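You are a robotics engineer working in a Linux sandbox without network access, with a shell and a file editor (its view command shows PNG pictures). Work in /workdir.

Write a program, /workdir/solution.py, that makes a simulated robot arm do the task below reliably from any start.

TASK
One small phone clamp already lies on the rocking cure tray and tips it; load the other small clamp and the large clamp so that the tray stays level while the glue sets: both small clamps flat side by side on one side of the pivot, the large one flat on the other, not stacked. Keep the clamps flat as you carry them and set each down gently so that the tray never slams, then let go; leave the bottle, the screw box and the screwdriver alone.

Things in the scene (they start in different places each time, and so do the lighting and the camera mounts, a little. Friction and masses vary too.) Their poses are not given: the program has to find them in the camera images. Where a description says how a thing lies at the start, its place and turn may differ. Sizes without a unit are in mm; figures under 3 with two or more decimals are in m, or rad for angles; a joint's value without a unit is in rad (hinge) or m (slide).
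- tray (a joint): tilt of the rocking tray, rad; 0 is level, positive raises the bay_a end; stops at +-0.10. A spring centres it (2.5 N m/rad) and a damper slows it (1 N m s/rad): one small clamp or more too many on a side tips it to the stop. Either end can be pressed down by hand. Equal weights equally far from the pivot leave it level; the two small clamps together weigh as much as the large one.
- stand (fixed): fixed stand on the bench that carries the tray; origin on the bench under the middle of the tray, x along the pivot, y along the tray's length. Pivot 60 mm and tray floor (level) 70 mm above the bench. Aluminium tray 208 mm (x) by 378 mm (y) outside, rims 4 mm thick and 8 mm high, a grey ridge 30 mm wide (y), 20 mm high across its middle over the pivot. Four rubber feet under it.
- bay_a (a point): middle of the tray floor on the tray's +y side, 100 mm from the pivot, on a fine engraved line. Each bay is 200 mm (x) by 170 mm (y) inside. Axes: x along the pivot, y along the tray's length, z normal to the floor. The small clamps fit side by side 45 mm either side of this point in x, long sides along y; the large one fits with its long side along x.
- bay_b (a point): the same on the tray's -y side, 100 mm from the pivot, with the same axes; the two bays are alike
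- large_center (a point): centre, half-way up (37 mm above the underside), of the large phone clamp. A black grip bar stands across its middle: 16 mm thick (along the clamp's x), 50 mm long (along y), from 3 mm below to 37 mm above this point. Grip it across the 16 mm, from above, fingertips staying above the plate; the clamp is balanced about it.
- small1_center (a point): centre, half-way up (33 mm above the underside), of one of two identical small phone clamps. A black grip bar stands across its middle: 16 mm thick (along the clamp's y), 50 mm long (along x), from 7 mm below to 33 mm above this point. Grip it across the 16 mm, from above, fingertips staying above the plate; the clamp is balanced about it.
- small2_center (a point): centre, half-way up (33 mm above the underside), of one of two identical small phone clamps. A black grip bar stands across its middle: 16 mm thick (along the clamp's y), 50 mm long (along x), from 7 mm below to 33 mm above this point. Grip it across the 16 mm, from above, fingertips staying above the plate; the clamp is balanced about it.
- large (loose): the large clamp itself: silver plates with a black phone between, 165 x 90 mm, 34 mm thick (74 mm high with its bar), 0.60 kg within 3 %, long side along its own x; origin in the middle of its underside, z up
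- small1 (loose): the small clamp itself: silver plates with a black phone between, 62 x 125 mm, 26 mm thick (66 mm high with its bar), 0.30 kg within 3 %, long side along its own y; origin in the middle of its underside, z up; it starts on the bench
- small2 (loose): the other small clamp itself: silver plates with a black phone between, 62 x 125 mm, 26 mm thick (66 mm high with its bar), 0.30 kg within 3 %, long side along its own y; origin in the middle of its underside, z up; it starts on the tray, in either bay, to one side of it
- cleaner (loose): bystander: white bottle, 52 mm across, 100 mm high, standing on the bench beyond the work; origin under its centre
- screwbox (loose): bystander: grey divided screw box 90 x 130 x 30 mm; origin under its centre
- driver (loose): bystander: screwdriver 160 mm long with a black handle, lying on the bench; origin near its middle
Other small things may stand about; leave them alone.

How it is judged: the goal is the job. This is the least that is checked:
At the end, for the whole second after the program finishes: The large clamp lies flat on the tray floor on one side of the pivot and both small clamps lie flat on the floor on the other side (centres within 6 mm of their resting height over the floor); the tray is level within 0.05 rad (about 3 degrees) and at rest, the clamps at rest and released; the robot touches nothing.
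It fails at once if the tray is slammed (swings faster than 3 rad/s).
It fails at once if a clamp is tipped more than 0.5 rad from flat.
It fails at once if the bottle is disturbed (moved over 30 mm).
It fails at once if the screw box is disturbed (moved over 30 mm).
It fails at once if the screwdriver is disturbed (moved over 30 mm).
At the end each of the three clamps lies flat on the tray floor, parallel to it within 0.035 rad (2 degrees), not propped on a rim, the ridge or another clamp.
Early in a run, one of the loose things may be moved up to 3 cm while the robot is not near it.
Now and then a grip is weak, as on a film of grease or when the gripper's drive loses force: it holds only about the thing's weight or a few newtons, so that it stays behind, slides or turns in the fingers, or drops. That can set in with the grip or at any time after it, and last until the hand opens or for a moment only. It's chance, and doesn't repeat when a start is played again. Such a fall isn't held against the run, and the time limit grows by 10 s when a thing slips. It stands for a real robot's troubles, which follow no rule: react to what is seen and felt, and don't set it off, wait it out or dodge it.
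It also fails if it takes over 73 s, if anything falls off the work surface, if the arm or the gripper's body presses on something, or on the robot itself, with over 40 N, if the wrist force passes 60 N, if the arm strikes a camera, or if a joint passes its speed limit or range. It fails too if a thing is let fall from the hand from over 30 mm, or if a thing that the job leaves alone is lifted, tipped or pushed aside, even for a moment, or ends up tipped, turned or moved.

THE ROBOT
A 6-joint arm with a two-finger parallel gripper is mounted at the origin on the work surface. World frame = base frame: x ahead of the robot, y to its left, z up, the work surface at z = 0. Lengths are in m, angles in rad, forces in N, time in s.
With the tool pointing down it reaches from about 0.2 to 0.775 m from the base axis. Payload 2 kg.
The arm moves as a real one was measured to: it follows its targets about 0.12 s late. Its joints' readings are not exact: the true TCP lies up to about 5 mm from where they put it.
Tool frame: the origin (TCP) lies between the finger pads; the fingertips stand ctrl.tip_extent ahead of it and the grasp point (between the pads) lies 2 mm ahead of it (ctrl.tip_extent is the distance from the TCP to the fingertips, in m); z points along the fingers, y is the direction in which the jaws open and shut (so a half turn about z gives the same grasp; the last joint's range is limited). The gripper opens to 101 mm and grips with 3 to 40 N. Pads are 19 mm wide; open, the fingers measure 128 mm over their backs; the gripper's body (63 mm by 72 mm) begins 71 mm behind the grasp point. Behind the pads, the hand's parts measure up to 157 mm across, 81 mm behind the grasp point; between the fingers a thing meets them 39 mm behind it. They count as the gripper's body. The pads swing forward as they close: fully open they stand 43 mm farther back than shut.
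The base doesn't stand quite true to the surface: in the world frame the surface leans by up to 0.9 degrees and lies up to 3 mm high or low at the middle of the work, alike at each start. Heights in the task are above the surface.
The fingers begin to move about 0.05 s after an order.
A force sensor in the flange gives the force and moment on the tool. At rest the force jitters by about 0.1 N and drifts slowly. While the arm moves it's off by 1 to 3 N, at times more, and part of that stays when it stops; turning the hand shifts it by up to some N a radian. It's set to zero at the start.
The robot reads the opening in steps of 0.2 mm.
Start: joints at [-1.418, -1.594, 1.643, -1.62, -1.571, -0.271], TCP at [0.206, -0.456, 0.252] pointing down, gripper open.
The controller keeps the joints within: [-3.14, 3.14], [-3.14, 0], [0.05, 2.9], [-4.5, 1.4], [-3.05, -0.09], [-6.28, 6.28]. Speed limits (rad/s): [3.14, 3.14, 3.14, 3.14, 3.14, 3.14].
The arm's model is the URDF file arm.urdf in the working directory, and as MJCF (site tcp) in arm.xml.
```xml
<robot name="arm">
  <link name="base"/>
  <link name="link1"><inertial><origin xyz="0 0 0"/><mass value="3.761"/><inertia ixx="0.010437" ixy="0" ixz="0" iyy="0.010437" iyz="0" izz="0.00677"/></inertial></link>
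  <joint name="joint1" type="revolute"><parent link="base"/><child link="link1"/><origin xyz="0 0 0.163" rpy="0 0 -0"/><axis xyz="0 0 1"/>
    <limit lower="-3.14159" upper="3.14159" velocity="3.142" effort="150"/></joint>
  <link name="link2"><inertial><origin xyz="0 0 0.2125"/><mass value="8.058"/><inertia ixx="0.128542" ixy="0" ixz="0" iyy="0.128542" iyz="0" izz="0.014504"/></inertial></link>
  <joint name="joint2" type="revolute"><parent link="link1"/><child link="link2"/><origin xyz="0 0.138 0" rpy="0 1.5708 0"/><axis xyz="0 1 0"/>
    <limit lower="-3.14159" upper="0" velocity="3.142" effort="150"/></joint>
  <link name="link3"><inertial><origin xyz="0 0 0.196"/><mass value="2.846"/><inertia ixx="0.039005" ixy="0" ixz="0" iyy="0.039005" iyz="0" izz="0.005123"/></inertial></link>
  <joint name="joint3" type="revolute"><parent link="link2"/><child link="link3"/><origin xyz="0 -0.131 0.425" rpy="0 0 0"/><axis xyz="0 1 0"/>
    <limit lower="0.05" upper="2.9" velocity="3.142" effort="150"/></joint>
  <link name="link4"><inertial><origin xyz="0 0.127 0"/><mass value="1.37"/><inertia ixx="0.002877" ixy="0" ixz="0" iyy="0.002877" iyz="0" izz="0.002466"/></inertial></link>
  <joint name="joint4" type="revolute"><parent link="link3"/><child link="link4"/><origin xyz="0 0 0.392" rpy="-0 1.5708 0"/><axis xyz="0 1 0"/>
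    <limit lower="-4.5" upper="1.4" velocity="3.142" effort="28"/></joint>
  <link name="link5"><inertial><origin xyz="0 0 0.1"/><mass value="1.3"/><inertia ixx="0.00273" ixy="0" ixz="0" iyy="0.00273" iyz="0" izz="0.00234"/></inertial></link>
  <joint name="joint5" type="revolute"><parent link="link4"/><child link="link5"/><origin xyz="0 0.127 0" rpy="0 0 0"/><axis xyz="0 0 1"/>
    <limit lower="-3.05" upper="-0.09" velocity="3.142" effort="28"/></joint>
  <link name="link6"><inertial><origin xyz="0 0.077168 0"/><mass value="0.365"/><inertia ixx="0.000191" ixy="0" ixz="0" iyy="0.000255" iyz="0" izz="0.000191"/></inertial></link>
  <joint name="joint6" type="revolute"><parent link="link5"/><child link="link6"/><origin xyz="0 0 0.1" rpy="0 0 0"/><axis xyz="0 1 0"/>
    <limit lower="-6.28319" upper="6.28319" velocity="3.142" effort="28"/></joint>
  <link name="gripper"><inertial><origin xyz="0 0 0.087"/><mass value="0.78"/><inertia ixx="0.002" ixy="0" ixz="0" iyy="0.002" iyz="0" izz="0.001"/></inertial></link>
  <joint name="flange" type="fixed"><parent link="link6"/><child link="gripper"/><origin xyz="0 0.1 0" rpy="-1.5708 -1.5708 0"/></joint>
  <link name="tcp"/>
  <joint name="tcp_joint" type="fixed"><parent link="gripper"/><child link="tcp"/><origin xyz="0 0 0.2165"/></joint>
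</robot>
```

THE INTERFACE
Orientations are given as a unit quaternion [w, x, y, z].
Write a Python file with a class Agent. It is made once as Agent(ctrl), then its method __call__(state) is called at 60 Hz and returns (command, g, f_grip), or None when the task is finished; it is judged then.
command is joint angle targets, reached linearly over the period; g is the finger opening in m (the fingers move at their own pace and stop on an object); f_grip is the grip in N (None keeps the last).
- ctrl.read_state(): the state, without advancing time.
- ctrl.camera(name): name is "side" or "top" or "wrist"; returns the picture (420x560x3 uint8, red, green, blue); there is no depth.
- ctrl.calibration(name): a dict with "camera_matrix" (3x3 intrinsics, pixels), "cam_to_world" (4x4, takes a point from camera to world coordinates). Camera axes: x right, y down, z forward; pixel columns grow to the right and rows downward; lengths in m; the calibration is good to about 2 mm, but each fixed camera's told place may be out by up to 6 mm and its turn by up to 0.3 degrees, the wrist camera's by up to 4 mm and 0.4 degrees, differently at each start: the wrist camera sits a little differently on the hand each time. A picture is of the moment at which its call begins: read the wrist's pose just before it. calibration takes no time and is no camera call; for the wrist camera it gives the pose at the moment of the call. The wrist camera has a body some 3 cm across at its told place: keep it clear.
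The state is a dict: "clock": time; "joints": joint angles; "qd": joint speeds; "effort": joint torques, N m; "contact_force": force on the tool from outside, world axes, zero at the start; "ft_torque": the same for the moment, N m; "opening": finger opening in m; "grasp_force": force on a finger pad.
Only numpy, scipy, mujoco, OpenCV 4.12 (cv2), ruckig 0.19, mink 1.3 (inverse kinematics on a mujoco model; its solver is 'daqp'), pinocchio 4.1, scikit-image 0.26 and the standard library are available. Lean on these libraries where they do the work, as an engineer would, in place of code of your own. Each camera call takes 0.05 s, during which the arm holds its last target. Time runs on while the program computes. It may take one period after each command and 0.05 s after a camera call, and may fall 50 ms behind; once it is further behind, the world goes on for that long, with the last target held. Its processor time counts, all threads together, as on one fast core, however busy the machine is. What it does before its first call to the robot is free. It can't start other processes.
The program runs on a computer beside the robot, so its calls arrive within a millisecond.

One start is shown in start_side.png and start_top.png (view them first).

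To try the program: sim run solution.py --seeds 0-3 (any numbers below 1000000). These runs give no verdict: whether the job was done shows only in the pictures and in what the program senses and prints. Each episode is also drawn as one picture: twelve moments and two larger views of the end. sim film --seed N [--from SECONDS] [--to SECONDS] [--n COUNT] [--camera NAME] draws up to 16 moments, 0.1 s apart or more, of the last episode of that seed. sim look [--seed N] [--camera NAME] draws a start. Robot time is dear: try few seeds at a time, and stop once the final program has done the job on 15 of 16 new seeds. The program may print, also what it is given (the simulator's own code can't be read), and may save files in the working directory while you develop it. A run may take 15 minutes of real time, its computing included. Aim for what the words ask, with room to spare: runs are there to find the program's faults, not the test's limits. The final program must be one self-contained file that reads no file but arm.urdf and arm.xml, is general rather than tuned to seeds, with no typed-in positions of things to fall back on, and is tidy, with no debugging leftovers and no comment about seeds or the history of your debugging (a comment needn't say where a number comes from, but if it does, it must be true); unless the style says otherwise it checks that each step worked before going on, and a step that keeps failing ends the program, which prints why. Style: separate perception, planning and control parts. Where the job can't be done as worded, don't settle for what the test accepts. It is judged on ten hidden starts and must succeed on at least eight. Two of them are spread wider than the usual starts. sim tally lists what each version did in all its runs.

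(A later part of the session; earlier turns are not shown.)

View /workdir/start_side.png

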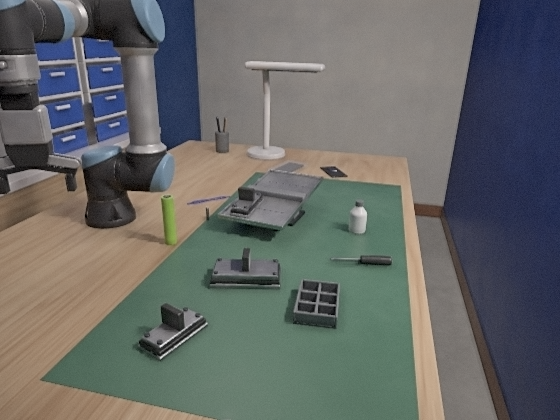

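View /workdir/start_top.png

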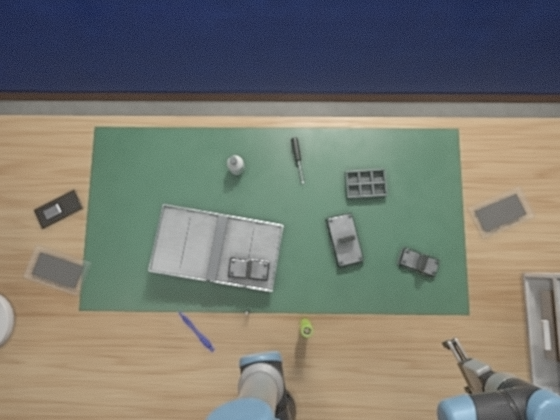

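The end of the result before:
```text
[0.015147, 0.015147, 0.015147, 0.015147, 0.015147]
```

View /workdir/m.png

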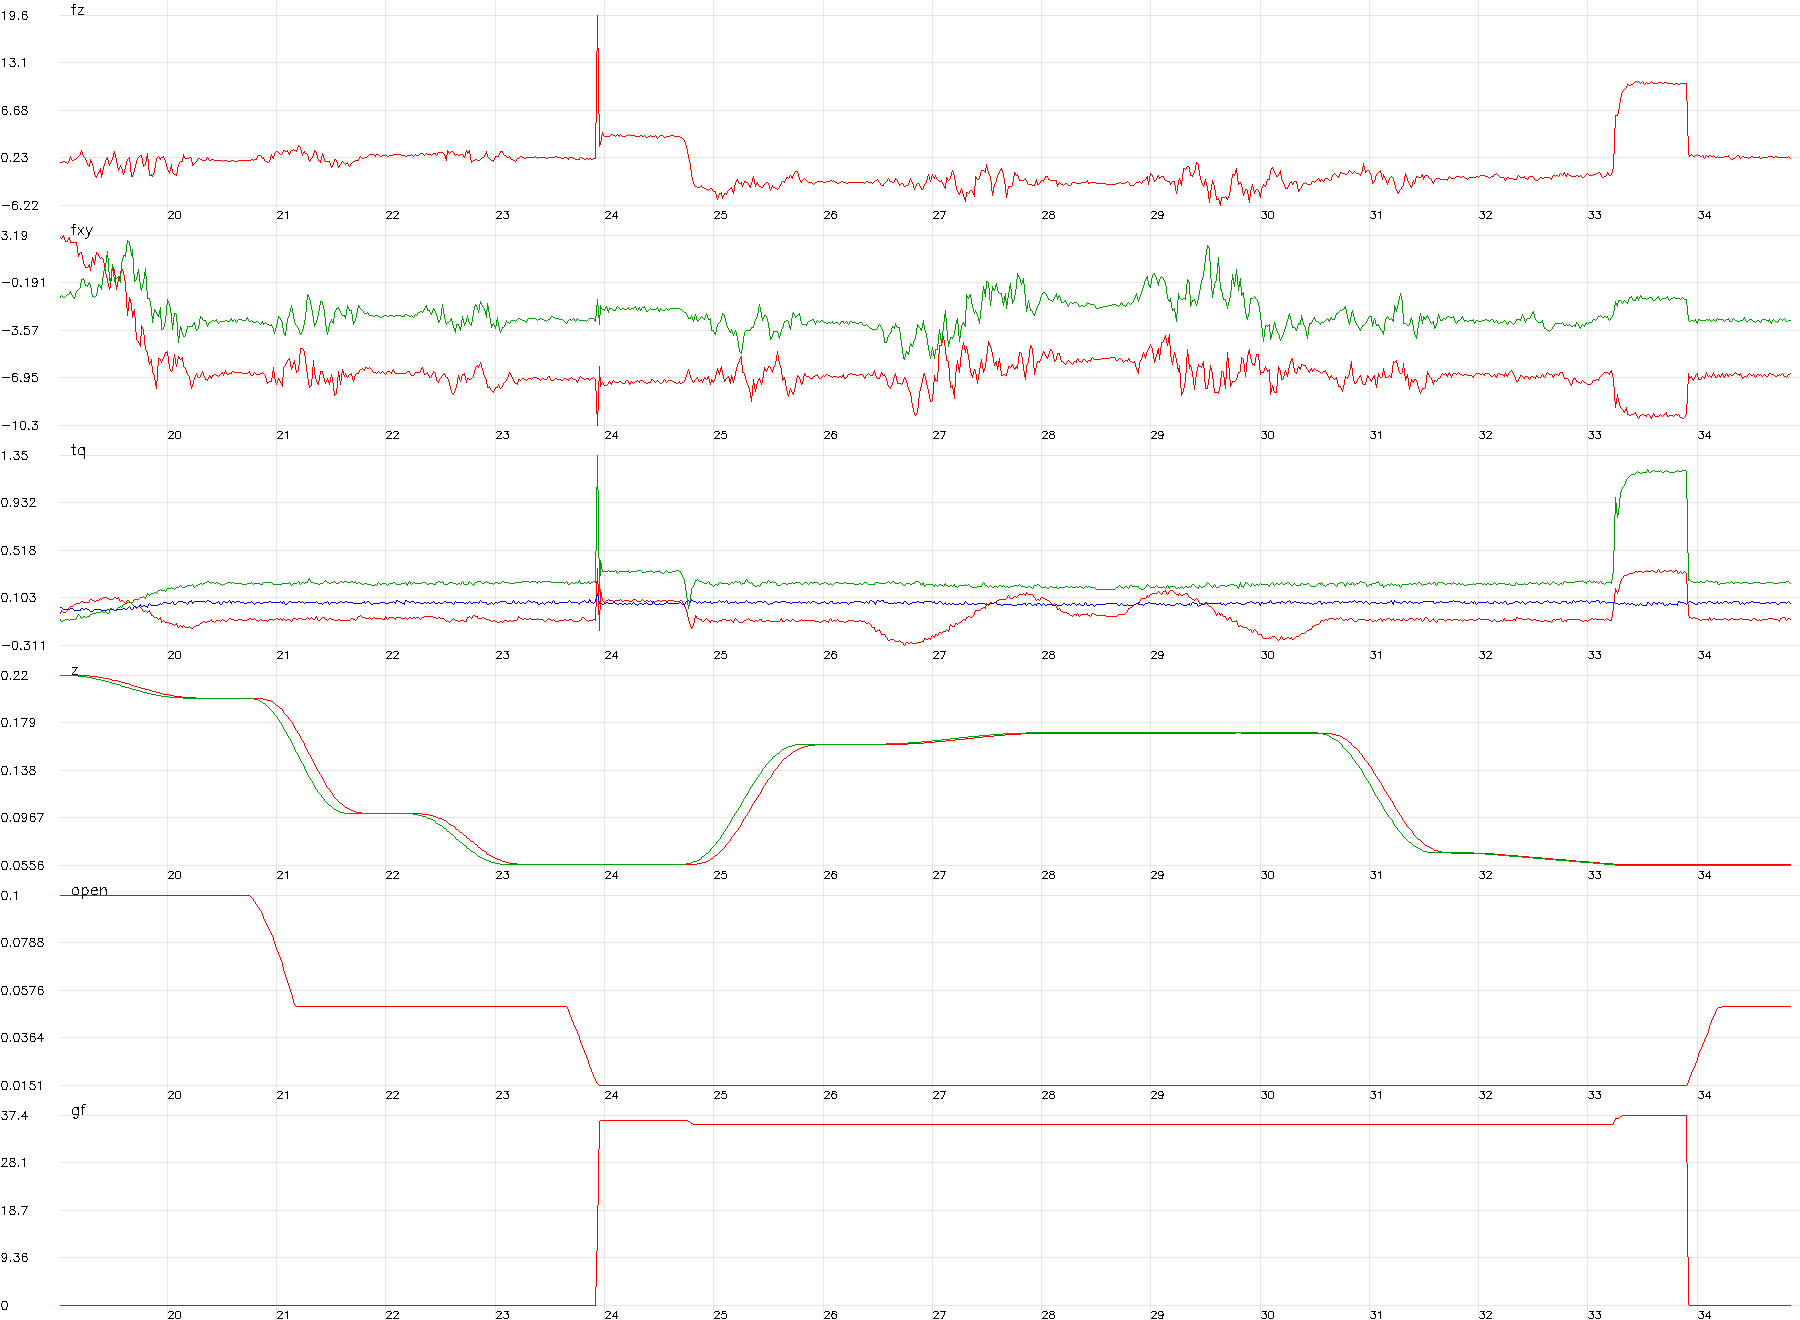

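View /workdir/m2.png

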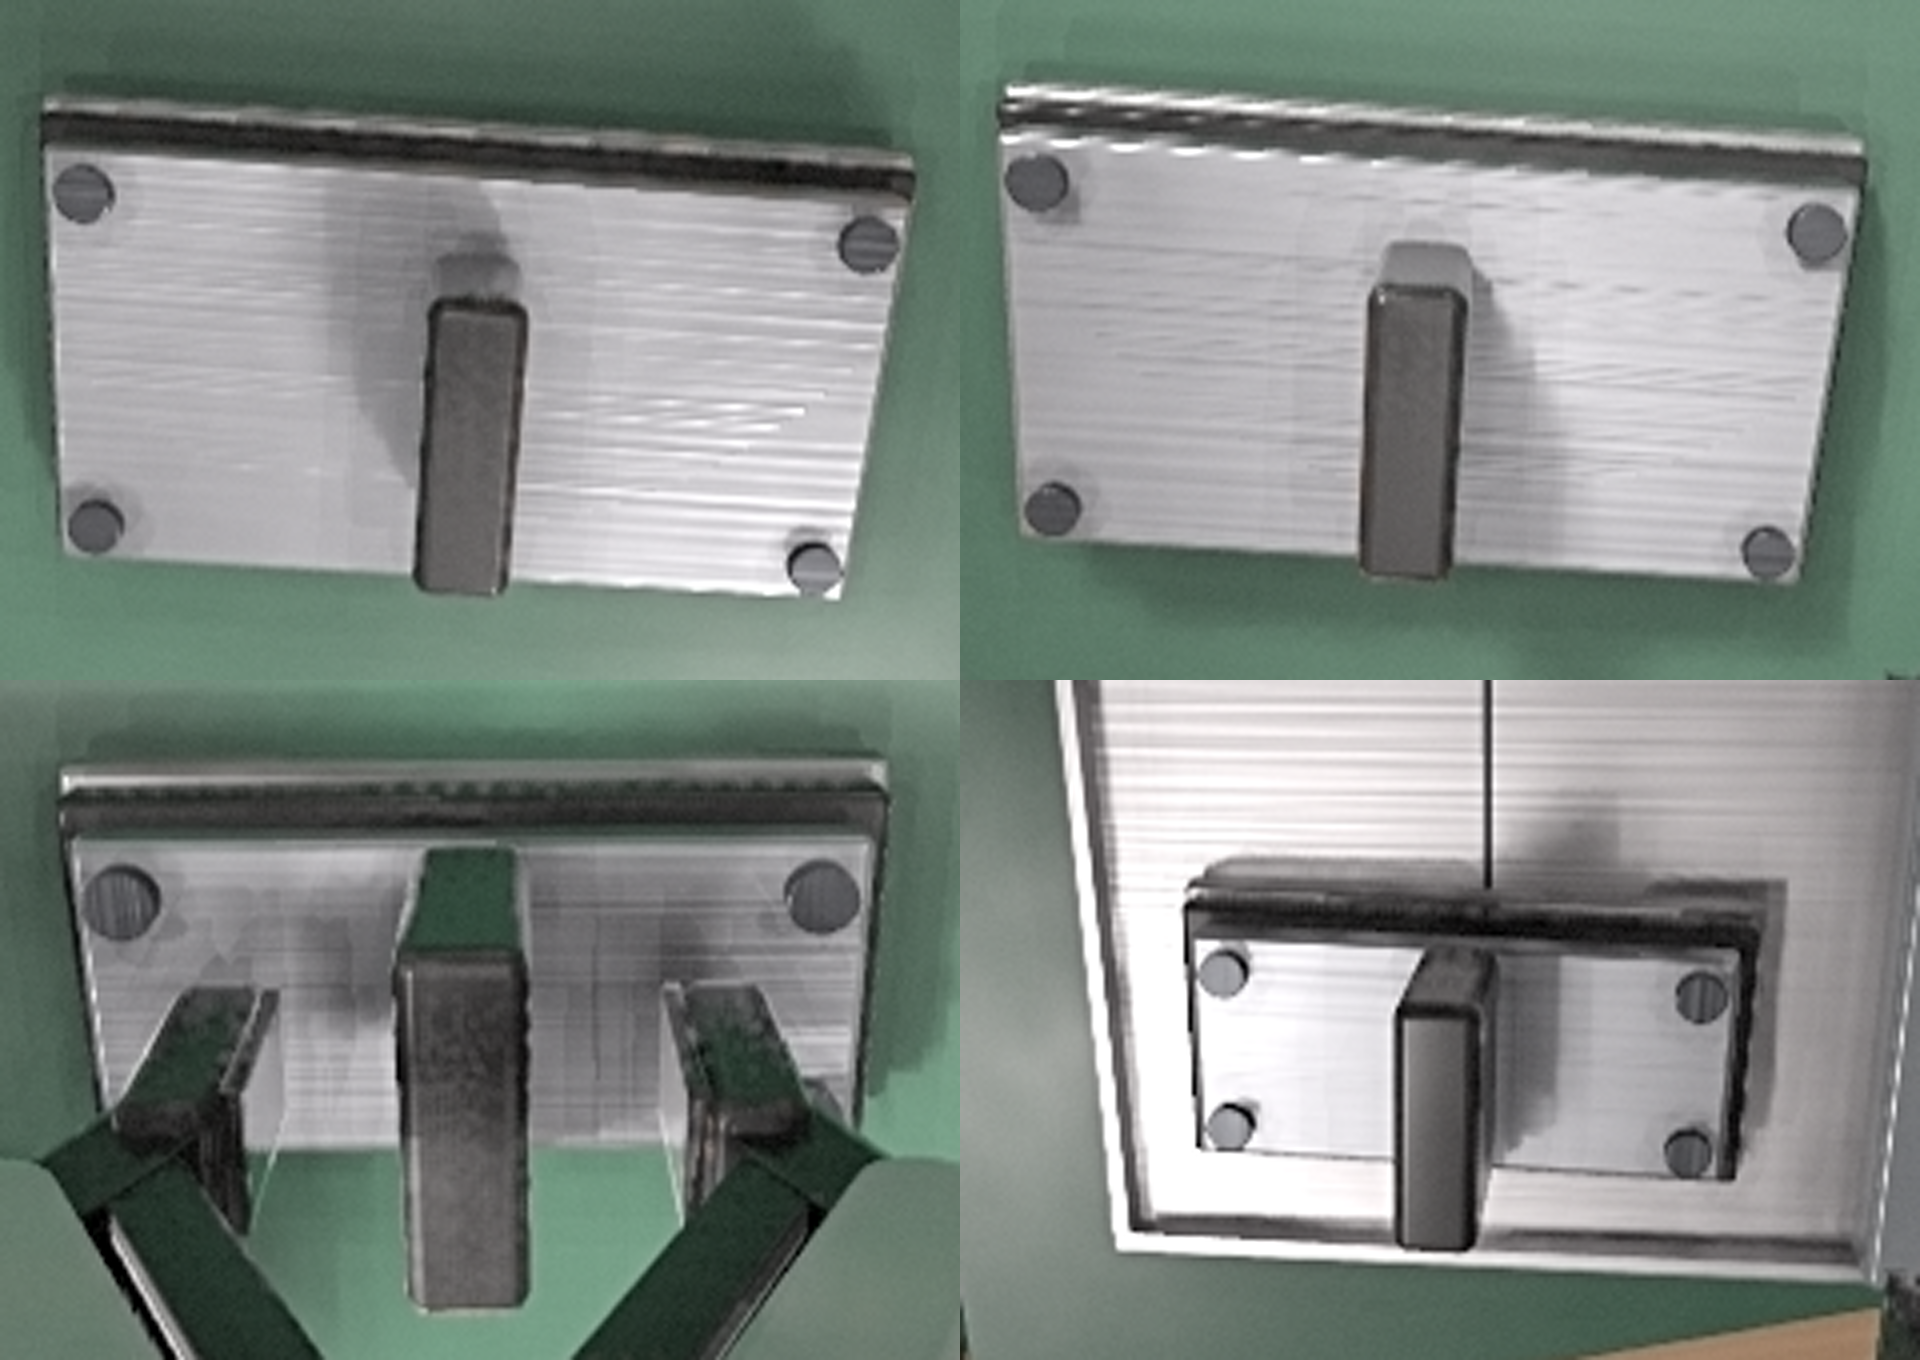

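```bash
cd /workdir; mkdir -p src; cat > src/a_head.py <<'E'
"""Load two small phone clamps and a large one on a rocking tray so that it ends up level.

Perception  fits edge models of the tray and the clamps to the camera pictures.
Planning    decides which clamp goes where, and how the tray will answer.
Control     moves the arm along straight lines and watches the force and the grip.
Agent       runs survey -> plan -> transfer until a survey shows the job done.

Poses are 4x4 matrices. A clamp's frame lies in the middle of its underside, with x along the
grip bar and y along the plates. The tray's frame lies on its floor above the pivot, with x
along the pivot. All three bodies look the same after a half turn about z.
"""
from dataclasses import dataclass

import cv2
import mink
import mujoco
import numpy as np
import ruckig
from scipy.spatial.transform import Rotation

cv2.setNumThreads(1)

PERIOD = 1 / 60
TIME_LIMIT = 73.0
GRAVITY = 9.81

TRAY_HALF = np.array([0.104, 0.189])
FLOOR_HEIGHT = 0.070
PIVOT_DEPTH = 0.010            # below the floor
RIM_HEIGHT = 0.008
RIDGE_HEIGHT = 0.020
BAY_HALF_WIDTH = 0.100
BAY_NEAR, BAY_MIDDLE, BAY_FAR = 0.015, 0.100, 0.185
SLOT_OFFSET = 0.045
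TILT_STOP = 0.10
TRAY_SPRING = 2.5
BAR_HALF = np.array([0.025, 0.008])
BAR_HEIGHT = 0.040
MAX_OPENING = 0.101


class StepFailed(Exception):
    """A step did not work; another try may."""


class GripLost(StepFailed):
    """The clamp has left the fingers, or is about to."""


# ----------------------------------------------------------------------------- geometry

def pose(xyz=(0, 0, 0), rotvec=(0, 0, 0)):
    T = np.eye(4)
    T[:3, :3] = cv2.Rodrigues(np.array(rotvec, float))[0]
    T[:3, 3] = xyz
    return T


def flat(x, y, z=0.0, yaw=0.0):
    return pose((x, y, z), (0, 0, yaw))


def inverse(T):
    return np.linalg.inv(T)


def apply(T, points):
    return np.asarray(points) @ T[:3, :3].T + T[:3, 3]


def rotvec_of(T):
    return Rotation.from_matrix(T[:3, :3]).as_rotvec()


def yaw_of(T):
    return np.arctan2(T[1, 0], T[0, 0])


def lean_of(T):
    return np.arccos(np.clip(T[2, 2], -1, 1))


def wrap(angle, period=2 * np.pi):
    return (angle + period / 2) % period - period / 2


def raised(T, height):
    return pose((0, 0, height)) @ T


def rocked(tray, angle):
    """The tray's frame after it has turned by `angle` about its pivot."""
    return tray @ pose((0, 0, -PIVOT_DEPTH), (angle, 0, 0)) @ pose((0, 0, PIVOT_DEPTH))


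def corners(T, half):
    return apply(T, [(sx * half[0], sy * half[1], 0) for sx, sy in ((1, 1), (-1, 1), (-1, -1), (1, -1))])


HALF_TURN = flat(0, 0, yaw=np.pi)
POINT_DOWN = pose(rotvec=(np.pi, 0, 0))


E
cat > src/b_perc.py <<'E'
# ----------------------------------------------------------------------------- perception

def outline(half, z, spacing, sign, inset=0.003):
    """Edge samples (point, direction in which it gets brighter) round a level rectangle.

    `sign` is +1 if the rectangle is darker than its surroundings and -1 if it is brighter.
    """
    rows = []
    for axis in (0, 1):
        reach = half[1 - axis] - inset
        for along in np.linspace(-reach, reach, max(2, round(2 * reach / spacing) + 1)):
            for side in (-1, 1):
                row = np.array([0, 0, z, 0, 0, 0.0])
                row[axis], row[1 - axis], row[3 + axis] = side * half[axis], along, side * sign
                rows.append(row)
    return np.array(rows)


def dark_disc(x, y, z, radius, count=10):
    a = np.arange(count) * 2 * np.pi / count
    return np.c_[x + radius * np.cos(a), y + radius * np.sin(a), np.full(count, z),
                 np.cos(a), np.sin(a), np.zeros(count)]


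def box(frame, low, high):
    return inverse(frame), np.array(low, float), np.array(high, float)


class ClampShape:
    """Edges of a clamp seen from above: top plate, its four screw heads, and the bar."""
    PLATE_INSET = 0.005
    SCREW_INSET = 0.012
    SCREW_RADIUS = 0.005
    SCREW_HEIGHT = 0.002

    def __init__(self, name, width, length, thickness, mass):
        self.name, self.thickness, self.mass = name, thickness, mass
        self.half = np.array([width, length]) / 2
        self.height = thickness + BAR_HEIGHT
        sx, sy = self.half - self.SCREW_INSET
        self.edges = np.vstack(
            [outline(self.half - self.PLATE_INSET, thickness, 0.005, -1),
             outline(BAR_HALF, self.height - 0.001, 0.003, +1)]
            + [dark_disc(i * sx, j * sy, thickness + self.SCREW_HEIGHT, self.SCREW_RADIUS)
               for i in (-1, 1) for j in (-1, 1)])
        self.layers = (thickness, self.height)

    def solids(self, T):
        return [box(T, [*-self.half, 0], [*self.half, self.thickness - 0.001]),
                box(T, [*-BAR_HALF, 0], [*BAR_HALF, self.height - 0.002])]


class TrayShape:
    """Edges of the tray seen from above: outside of the rim, ridge, and engraved lines."""
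    half = TRAY_HALF
    layers = (RIM_HEIGHT,)

    def __init__(self):
        ridge = outline((BAY_HALF_WIDTH, BAY_NEAR), RIDGE_HEIGHT, 0.008, +1, 0.01)
        lines = [outline((0.075, 0.001), 0, 0.008, +1) + [0, y, 0, 0, 0, 0] for y in (-BAY_MIDDLE, BAY_MIDDLE)]
        across = np.vstack([ridge, *lines])
        self.edges = np.vstack([outline(TRAY_HALF, RIM_HEIGHT, 0.006, -1), across[across[:, 4] != 0]])

    def solids(self, T):
        return []


SMALL = ClampShape("small", 0.062, 0.125, 0.026, 0.30)
LARGE = ClampShape("large", 0.090, 0.165, 0.034, 0.60)
TRAY = TrayShape()


def hand_solids(tcp, opening):
    """Boxes round the parts of the gripper that block the wrist camera's view."""
    gap = opening / 2
    tip = 0.017 - 0.043 * min(opening / MAX_OPENING, 1) ** 2.6
    solids = [box(tcp, [-0.038, -0.038, -0.12], [0.038, 0.038, -0.066])]
    for frame in (tcp, tcp @ HALF_TURN):
        solids.append(box(frame, [-0.012, gap - 0.001, tip - 0.035], [0.012, gap + 0.014, tip + 0.002]))
        solids.append(box(frame, [-0.018, min(gap + 0.002, 0.02), -0.09], [0.018, gap + 0.034, tip - 0.028]))
    return solids


@dataclass
class Fit:
    pose: np.ndarray
    score: float        # share of the visible edge samples that lie on a picture edge
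    visible: float      # share of the edge samples in view

    @property
    def good(self):
        return self.score > 0.55 and self.visible > 0.15


class View:
    """One calibrated picture, reduced to a channel in which grey metal is bright."""

    def __init__(self, picture, calibration, solids=()):
        self.K = np.array(calibration["camera_matrix"])
        self.eye = np.array(calibration["cam_to_world"])[:3, 3]
        self.from_world = inverse(np.array(calibration["cam_to_world"]))
        self.solids = list(solids)
        red, green, blue = cv2.split(picture)
        self.grey = cv2.GaussianBlur(np.minimum(np.minimum(red, green), blue).astype(np.float32), (0, 0), 0.6)

    def project(self, points):
        p = apply(self.from_world, points) @ self.K.T
        return p[..., :2] / p[..., 2:]

    def sees(self, points, solids):
        """Which of the points are inside the picture and behind none of the boxes."""
        rows, cols = self.grey.shape
        uv = self.project(points)
        seen = (uv > 3).all(1) & (uv < (cols - 4, rows - 4)).all(1)
        for to_box, low, high in self.solids + solids:
            start = apply(to_box, self.eye)
            ray = apply(to_box, points) - start + 1e-12
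            a, b = (low - start) / ray, (high - start) / ray
            enter, leave = np.minimum(a, b).max(1), np.maximum(a, b).min(1)
            seen &= ~((enter < leave) & (enter < 1) & (leave > 0))
        return seen

    def _edge_directions(self, plane, cells, step):
        """Unit brightness gradients on a grid centred on `plane`, fading out where edges are faint."""
        to_plane = np.array([[step, 0, -step * cells[0]], [0, step, -step * cells[1]], [0, 0, 1]])
        H = self.K @ (self.from_world @ plane)[:3, [0, 1, 3]] @ to_plane
        level = cv2.warpPerspective(self.grey, H, (2 * cells[0] + 1, 2 * cells[1] + 1), borderMode=cv2.BORDER_REPLICATE,
                                    flags=cv2.INTER_LINEAR | cv2.WARP_INVERSE_MAP)
        level = cv2.GaussianBlur(np.log(level + 12), (0, 0), 0.8)
        gx, gy = (cv2.Sobel(level, -1, dx, 1 - dx, scale=1 / 8) for dx in (1, 0))
        size = cv2.magnitude(gx, gy) + 0.03
        return [gx / size, gy / size]

    def match(self, shape, support, reach, yaws, step, count=1):
        """The best poses of `shape` lying flat on the plane `support`, within `reach` of its origin."""
        margin = int(np.hypot(*shape.half) / step) + 2
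        cells = np.ceil(np.broadcast_to(reach, 2) / step).astype(int)
        maps = cv2.merge([m for z in shape.layers
                          for m in self._edge_directions(support @ flat(0, 0, z), cells + margin, step)])
        layer = np.abs(shape.edges[:, 2:3] - shape.layers).argmin(1)
        scores = []
        for yaw in yaws:
            turn = flat(0, 0, yaw=yaw)
            col, row = np.rint(apply(turn, shape.edges[:, :3])[:, :2] / step).astype(int).T + margin
            normal = apply(turn, shape.edges[:, 3:])
            template = np.zeros((2 * margin + 1, 2 * margin + 1, maps.shape[2]), np.float32)
            for axis in (0, 1):
                np.add.at(template, (row, col, 2 * layer + axis), normal[:, axis] / len(layer))
            scores.append(cv2.matchTemplate(maps, template, cv2.TM_CCORR))
        best, which = np.max(scores, 0), np.argmax(scores, 0)
        found = []
        for _ in range(count):
            _, score, _, (col, row) = cv2.minMaxLoc(best)
            found.append((score, support @ flat((col - cells[0]) * step, (row - cells[1]) * step, 0, yaws[which[row, col]])))
            cv2.circle(best, (col, row), int(0.025 / step), -1, -1)
        return found

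    def _edge_offsets(self, uv, normal, radius):
        """Distance in pixels along each normal to the nearest strong dark-to-bright edge, and its contrast."""
        along = np.arange(-radius - 1, radius + 1.01, 0.5)
        grid = (uv[:, None] + normal[:, None] * along[:, None]).astype(np.float32)
        profile = cv2.remap(self.grey, grid, None, cv2.INTER_LINEAR, borderMode=cv2.BORDER_REPLICATE)
        slope, along = profile[:, 2:] - profile[:, :-2], along[1:-1]
        left, mid, right = slope[:, :-2], slope[:, 1:-1], slope[:, 2:]
        peaks = np.where((mid >= left) & (mid >= right), mid, 0)
        at = np.arange(len(uv)), (peaks * np.exp(-(along[1:-1] / radius) ** 2)).argmax(1)
        shift = 0.25 * (right[at] - left[at]) / np.maximum(2 * mid[at] - left[at] - right[at], 1e-6)
        return along[1:-1][at[1]] + np.clip(shift, -0.25, 0.25), peaks[at] / (profile[:, 2:-2][at] + 25)

    def refine(self, shape, start, sigma, solids=(), radii=(5, 4, 3, 2, 2, 2)):
        """Robust least-squares fit of the shape's edges to the picture.

        `sigma` says how far the pose may be from `start`: x, y, z, then turns about its own axes.
        """
        T, prior = start, 1 / np.array(sigma) ** 2
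        seen = self.sees(apply(T, shape.edges[:, :3]), shape.solids(T) + list(solids))
        if seen.sum() < 20:
            return Fit(T, 0.0, 0.0)
        points, brighter = shape.edges[seen, :3], shape.edges[seen, 3:]
        nudge = 1e-4
        nudged = np.array([apply(pose(d[:3], d[3:]), points) for d in nudge * np.eye(6)])
        for radius in radii:
            uv = self.project(apply(T, points))
            tangent = self.project(apply(T, points + nudge * np.cross((0, 0, 1), brighter))) - uv
            normal = np.c_[-tangent[:, 1], tangent[:, 0]] / np.linalg.norm(tangent, axis=1, keepdims=True)
            J = ((self.project(apply(T, nudged)) - uv) * normal).sum(2).T / nudge
            offset, contrast = self._edge_offsets(uv, normal, radius)
            moved = inverse(start) @ T
            moved = np.r_[moved[:3, 3], rotvec_of(moved)]
            step = np.zeros(6)
            for scale in (radius / 2, radius / 3, radius / 4):
                weight = np.clip(contrast / 0.06, 0, 1) / (1 + ((offset - J @ step) / scale) ** 2) ** 2
                step = np.linalg.solve((J.T * weight) @ J + np.diag(prior), J.T @ (weight * offset) - prior * moved)
            T = T @ pose(step[:3], step[3:])
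        on_edge = (np.abs(offset - J @ step) < 1.0) & (contrast > 0.04)
        return Fit(T, on_edge.mean(), seen.mean())


E
cat > dev.py <<'E'
import pickle,glob
exec(open('src/a_head.py').read()+open('src/b_perc.py').read())
np.set_printoptions(precision=4,suppress=True,linewidth=170)
def mkview(s):
    return View(s['im'],dict(camera_matrix=s['K'],cam_to_world=s['T']),hand_solids(s['tcp'],s['st']['opening']) if s['name']=='wrist' else [])
def draw(im,v,shape,T,z=1,solids=[]):
    P=apply(T,shape.edges[:,:3]);seen=v.sees(P,shape.solids(T)+solids)
    for p,s in zip(v.project(P),seen): cv2.circle(im,tuple(np.rint((p+.5)*z-.5).astype(int).tolist()),1,(0,0,255) if s else (255,128,0),-1)
def big(s,z=2): return cv2.resize(np.ascontiguousarray(s['im'][:,:,::-1]),None,fx=z,fy=z,interpolation=cv2.INTER_CUBIC)
def show(T): return np.r_[T[:3,3]*1e3,T[:2,2],yaw_of(T)]
E
cat > t1.py <<'E'
from dev import *
import time
l,sh=pickle.load(open('d/e0.pkl','rb'));D={s['tag']:s for s in sh}
ims=[];R={}
L=flat(.43,-.447,0,-1.77);S=flat(.52,-.108,0,.1);Y=flat(.453,.168,.07,-.2)
for tag in 'L1 L2 L3 L4 S1 S2 S3 S4 pre at grip T1 T2 T3 T4'.split():
    s=D[tag];v=mkview(s);shape,T={'L':(LARGE,L),'T':(TRAY,rocked(Y,-.1))}.get(tag[0],(SMALL,S))
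    t=time.time();sc,T=v.match(shape,T,.04,np.arange(-.15,.151,.03),.002)[0];t1=time.time()
    f=v.refine(shape,T,[.01,.01,.006,.02,.02,.05]);print(tag,'%.2f %.2f %.2f'%(sc,f.score,f.visible),show(f.pose),'%.3f %.3f'%(t1-t,time.time()-t1))
    im=big(s);draw(im,v,shape,f.pose,2);ims.append(im);R[tag]=(v,shape,f.pose)
    # free per-group residuals in mm
    T=f.pose;seen=v.sees(apply(T,shape.edges[:,:3]),shape.solids(T));E=shape.edges[seen];uv=v.project(apply(T,E[:,:3]));n=v.project(apply(T,E[:,:3]+1e-3*E[:,3:]))-uv;k=np.linalg.norm(n,axis=1);o,c=v._edge_offsets(uv,n/k[:,None],3);o=o/k
    out=[]
    for z in np.unique(E[:,2]):
        for ax in (0,1):
            for sg in (-1,1):
                m=(E[:,2]==z)&(E[:,3+ax]*np.sign(E[:,ax]-1e-9)*1!=0)&(np.abs(E[:,3+ax])>.7)&(np.sign(E[:,ax])==sg)&(c>.04)
                if m.sum()>2: out.append('%d%s%s:%.1f'%(z*1e3,'+-'[sg<0],'xy'[ax],np.median(o[m]*E[m,3+ax]*sg)))
    print('     ',' '.join(out))
cv2.imwrite('m.png',np.vstack([np.hstack([ims[a],ims[b]]) for a,b in ((1,10),(12,13))]))
E
python3 t1.py
```

View /workdir/m.png

```text
L1 0.71 0.91 0.98 [ 426.5692 -444.3818   -0.925    -0.0061    0.0332   -1.8351] 0.203 0.009
      34-x:-0.5 34+x:-0.3 34-y:0.2 34+y:0.4 36-x:-0.9 36+x:-0.5 36-y:-0.0 36+y:-0.1 73-x:-0.6 73+x:2.2 73-y:-0.0 73+y:-0.1
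L2 0.71 0.84 0.98 [ 425.5343 -445.2061    0.3525   -0.0027    0.0512   -1.8384] 0.228 0.010
      34-x:-0.4 34+x:-0.1 34-y:0.4 34+y:0.3 36-x:-1.0 36+x:0.0 36-y:0.4 36+y:0.1 73-x:-1.2 73+x:-0.4 73-y:0.0 73+y:-0.0
L3 0.72 0.85 0.71 [ 420.8948 -448.5138   -0.4663   -0.012    -0.0072   -1.836 ] 0.223 0.008
      34-x:-0.0 34+x:-0.1 34+y:0.2 36-x:-0.4 36+x:-0.7 36+y:0.0 73-x:0.2 73+x:0.0 73-y:0.1 73+y:0.1
L4 0.73 0.82 0.87 [ 424.9324 -451.9656    1.3219   -0.0033   -0.026    -1.8376] 0.204 0.008
      34-x:-0.1 34+x:-0.4 34-y:0.2 34+y:0.1 36-x:-0.5 36+x:-0.7 36-y:0.1 36+y:0.4 73-y:-0.1 73+y:-0.1
S1 0.54 0.64 0.86 [ 520.9985 -111.0362   -3.4675   -0.0047   -0.0021    0.1233] 0.179 0.008
      26-x:-0.4 26+x:-1.9 26-y:0.5 26+y:0.1 27-x:-0.3 27+x:-2.0 27-y:-0.4 27+y:-0.6 65-x:1.2 65+x:0.6 65-y:0.4 65+y:0.2
S2 0.55 0.73 0.97 [ 515.2428 -108.337    -4.2667   -0.0202   -0.0054    0.1117] 0.186 0.009
      26-x:-0.3 26+x:-0.6 26-y:0.2 26+y:0.1 27-x:-0.3 27+x:-1.4 27-y:0.6 27+y:-0.1 65-x:0.7 65+x:1.1 65-y:-0.0 65+y:-0.0
S3 0.54 0.73 0.79 [ 518.4976 -101.9954   -7.5206   -0.0008    0.0097    0.101 ] 0.166 0.007
      26-x:-0.5 26+x:-0.4 26-y:0.5 27-x:-0.4 27+x:-1.1 27-y:0.2 27+y:0.0 65-x:1.5 65+x:0.1 65-y:0.0 65+y:0.1
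S4 0.57 0.71 0.97 [ 514.988  -107.6123   -4.9402   -0.0147   -0.0045    0.1074] 0.179 0.007
      26-x:-0.5 26+x:-0.8 26-y:0.0 26+y:0.1 27-x:-0.1 27+x:-1.8 27-y:0.1 27+y:-0.2 65-x:0.2 65+x:1.6 65-y:0.0 65+y:-0.0
pre 0.52 0.74 0.56 [ 513.0761 -109.2346   -1.3855    0.0014    0.003     0.1071] 0.165 0.007
      26+x:0.0 26-y:0.1 26+y:0.1 27+x:-0.5 27-y:-0.3 27+y:-0.3 65-y:-0.1 65+y:-0.2
at 0.47 0.73 0.41 [ 513.4287 -109.3895    0.7688    0.0185    0.0029    0.0949] 0.176 0.007
      26+x:-0.0 26-y:0.0 26+y:-0.2 27+x:-0.7 27-y:-0.2 27+y:-0.1 65+x:0.6
grip 0.29 0.65 0.41 [ 514.2971 -109.8858    0.5522   -0.0036    0.0069    0.0963] 0.180 0.008
      26+x:0.0 26-y:0.0 26+y:-0.1 27+x:-0.6 27-y:-0.6 27+y:-0.3
T1 0.46 0.57 0.65 [449.154  182.199   73.0086   0.0209   0.1004  -0.197 ] 0.229 0.008
      8-x:0.0 8+x:-0.0 8-y:-0.0
T2 0.52 0.79 0.70 [443.272  172.0273  66.7518   0.0173   0.1279  -0.1926] 0.206 0.009
      0-y:-0.0 0+y:-2.7 8+x:-0.0 8-y:-0.0 8+y:-0.3 20-y:0.6 20+y:0.8
T3 0.32 0.34 0.63 [434.185  163.571   69.0667   0.0289   0.068   -0.189 ] 0.235 0.009
      0+y:0.1 8-x:-0.4 8+x:0.0 8+y:0.1
T4 0.34 0.45 0.39 [446.8983 170.5278  73.723    0.0241   0.0997  -0.1985] 0.227 0.008
      8-x:0.0 8+x:-0.0 8-y:-0.3
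```

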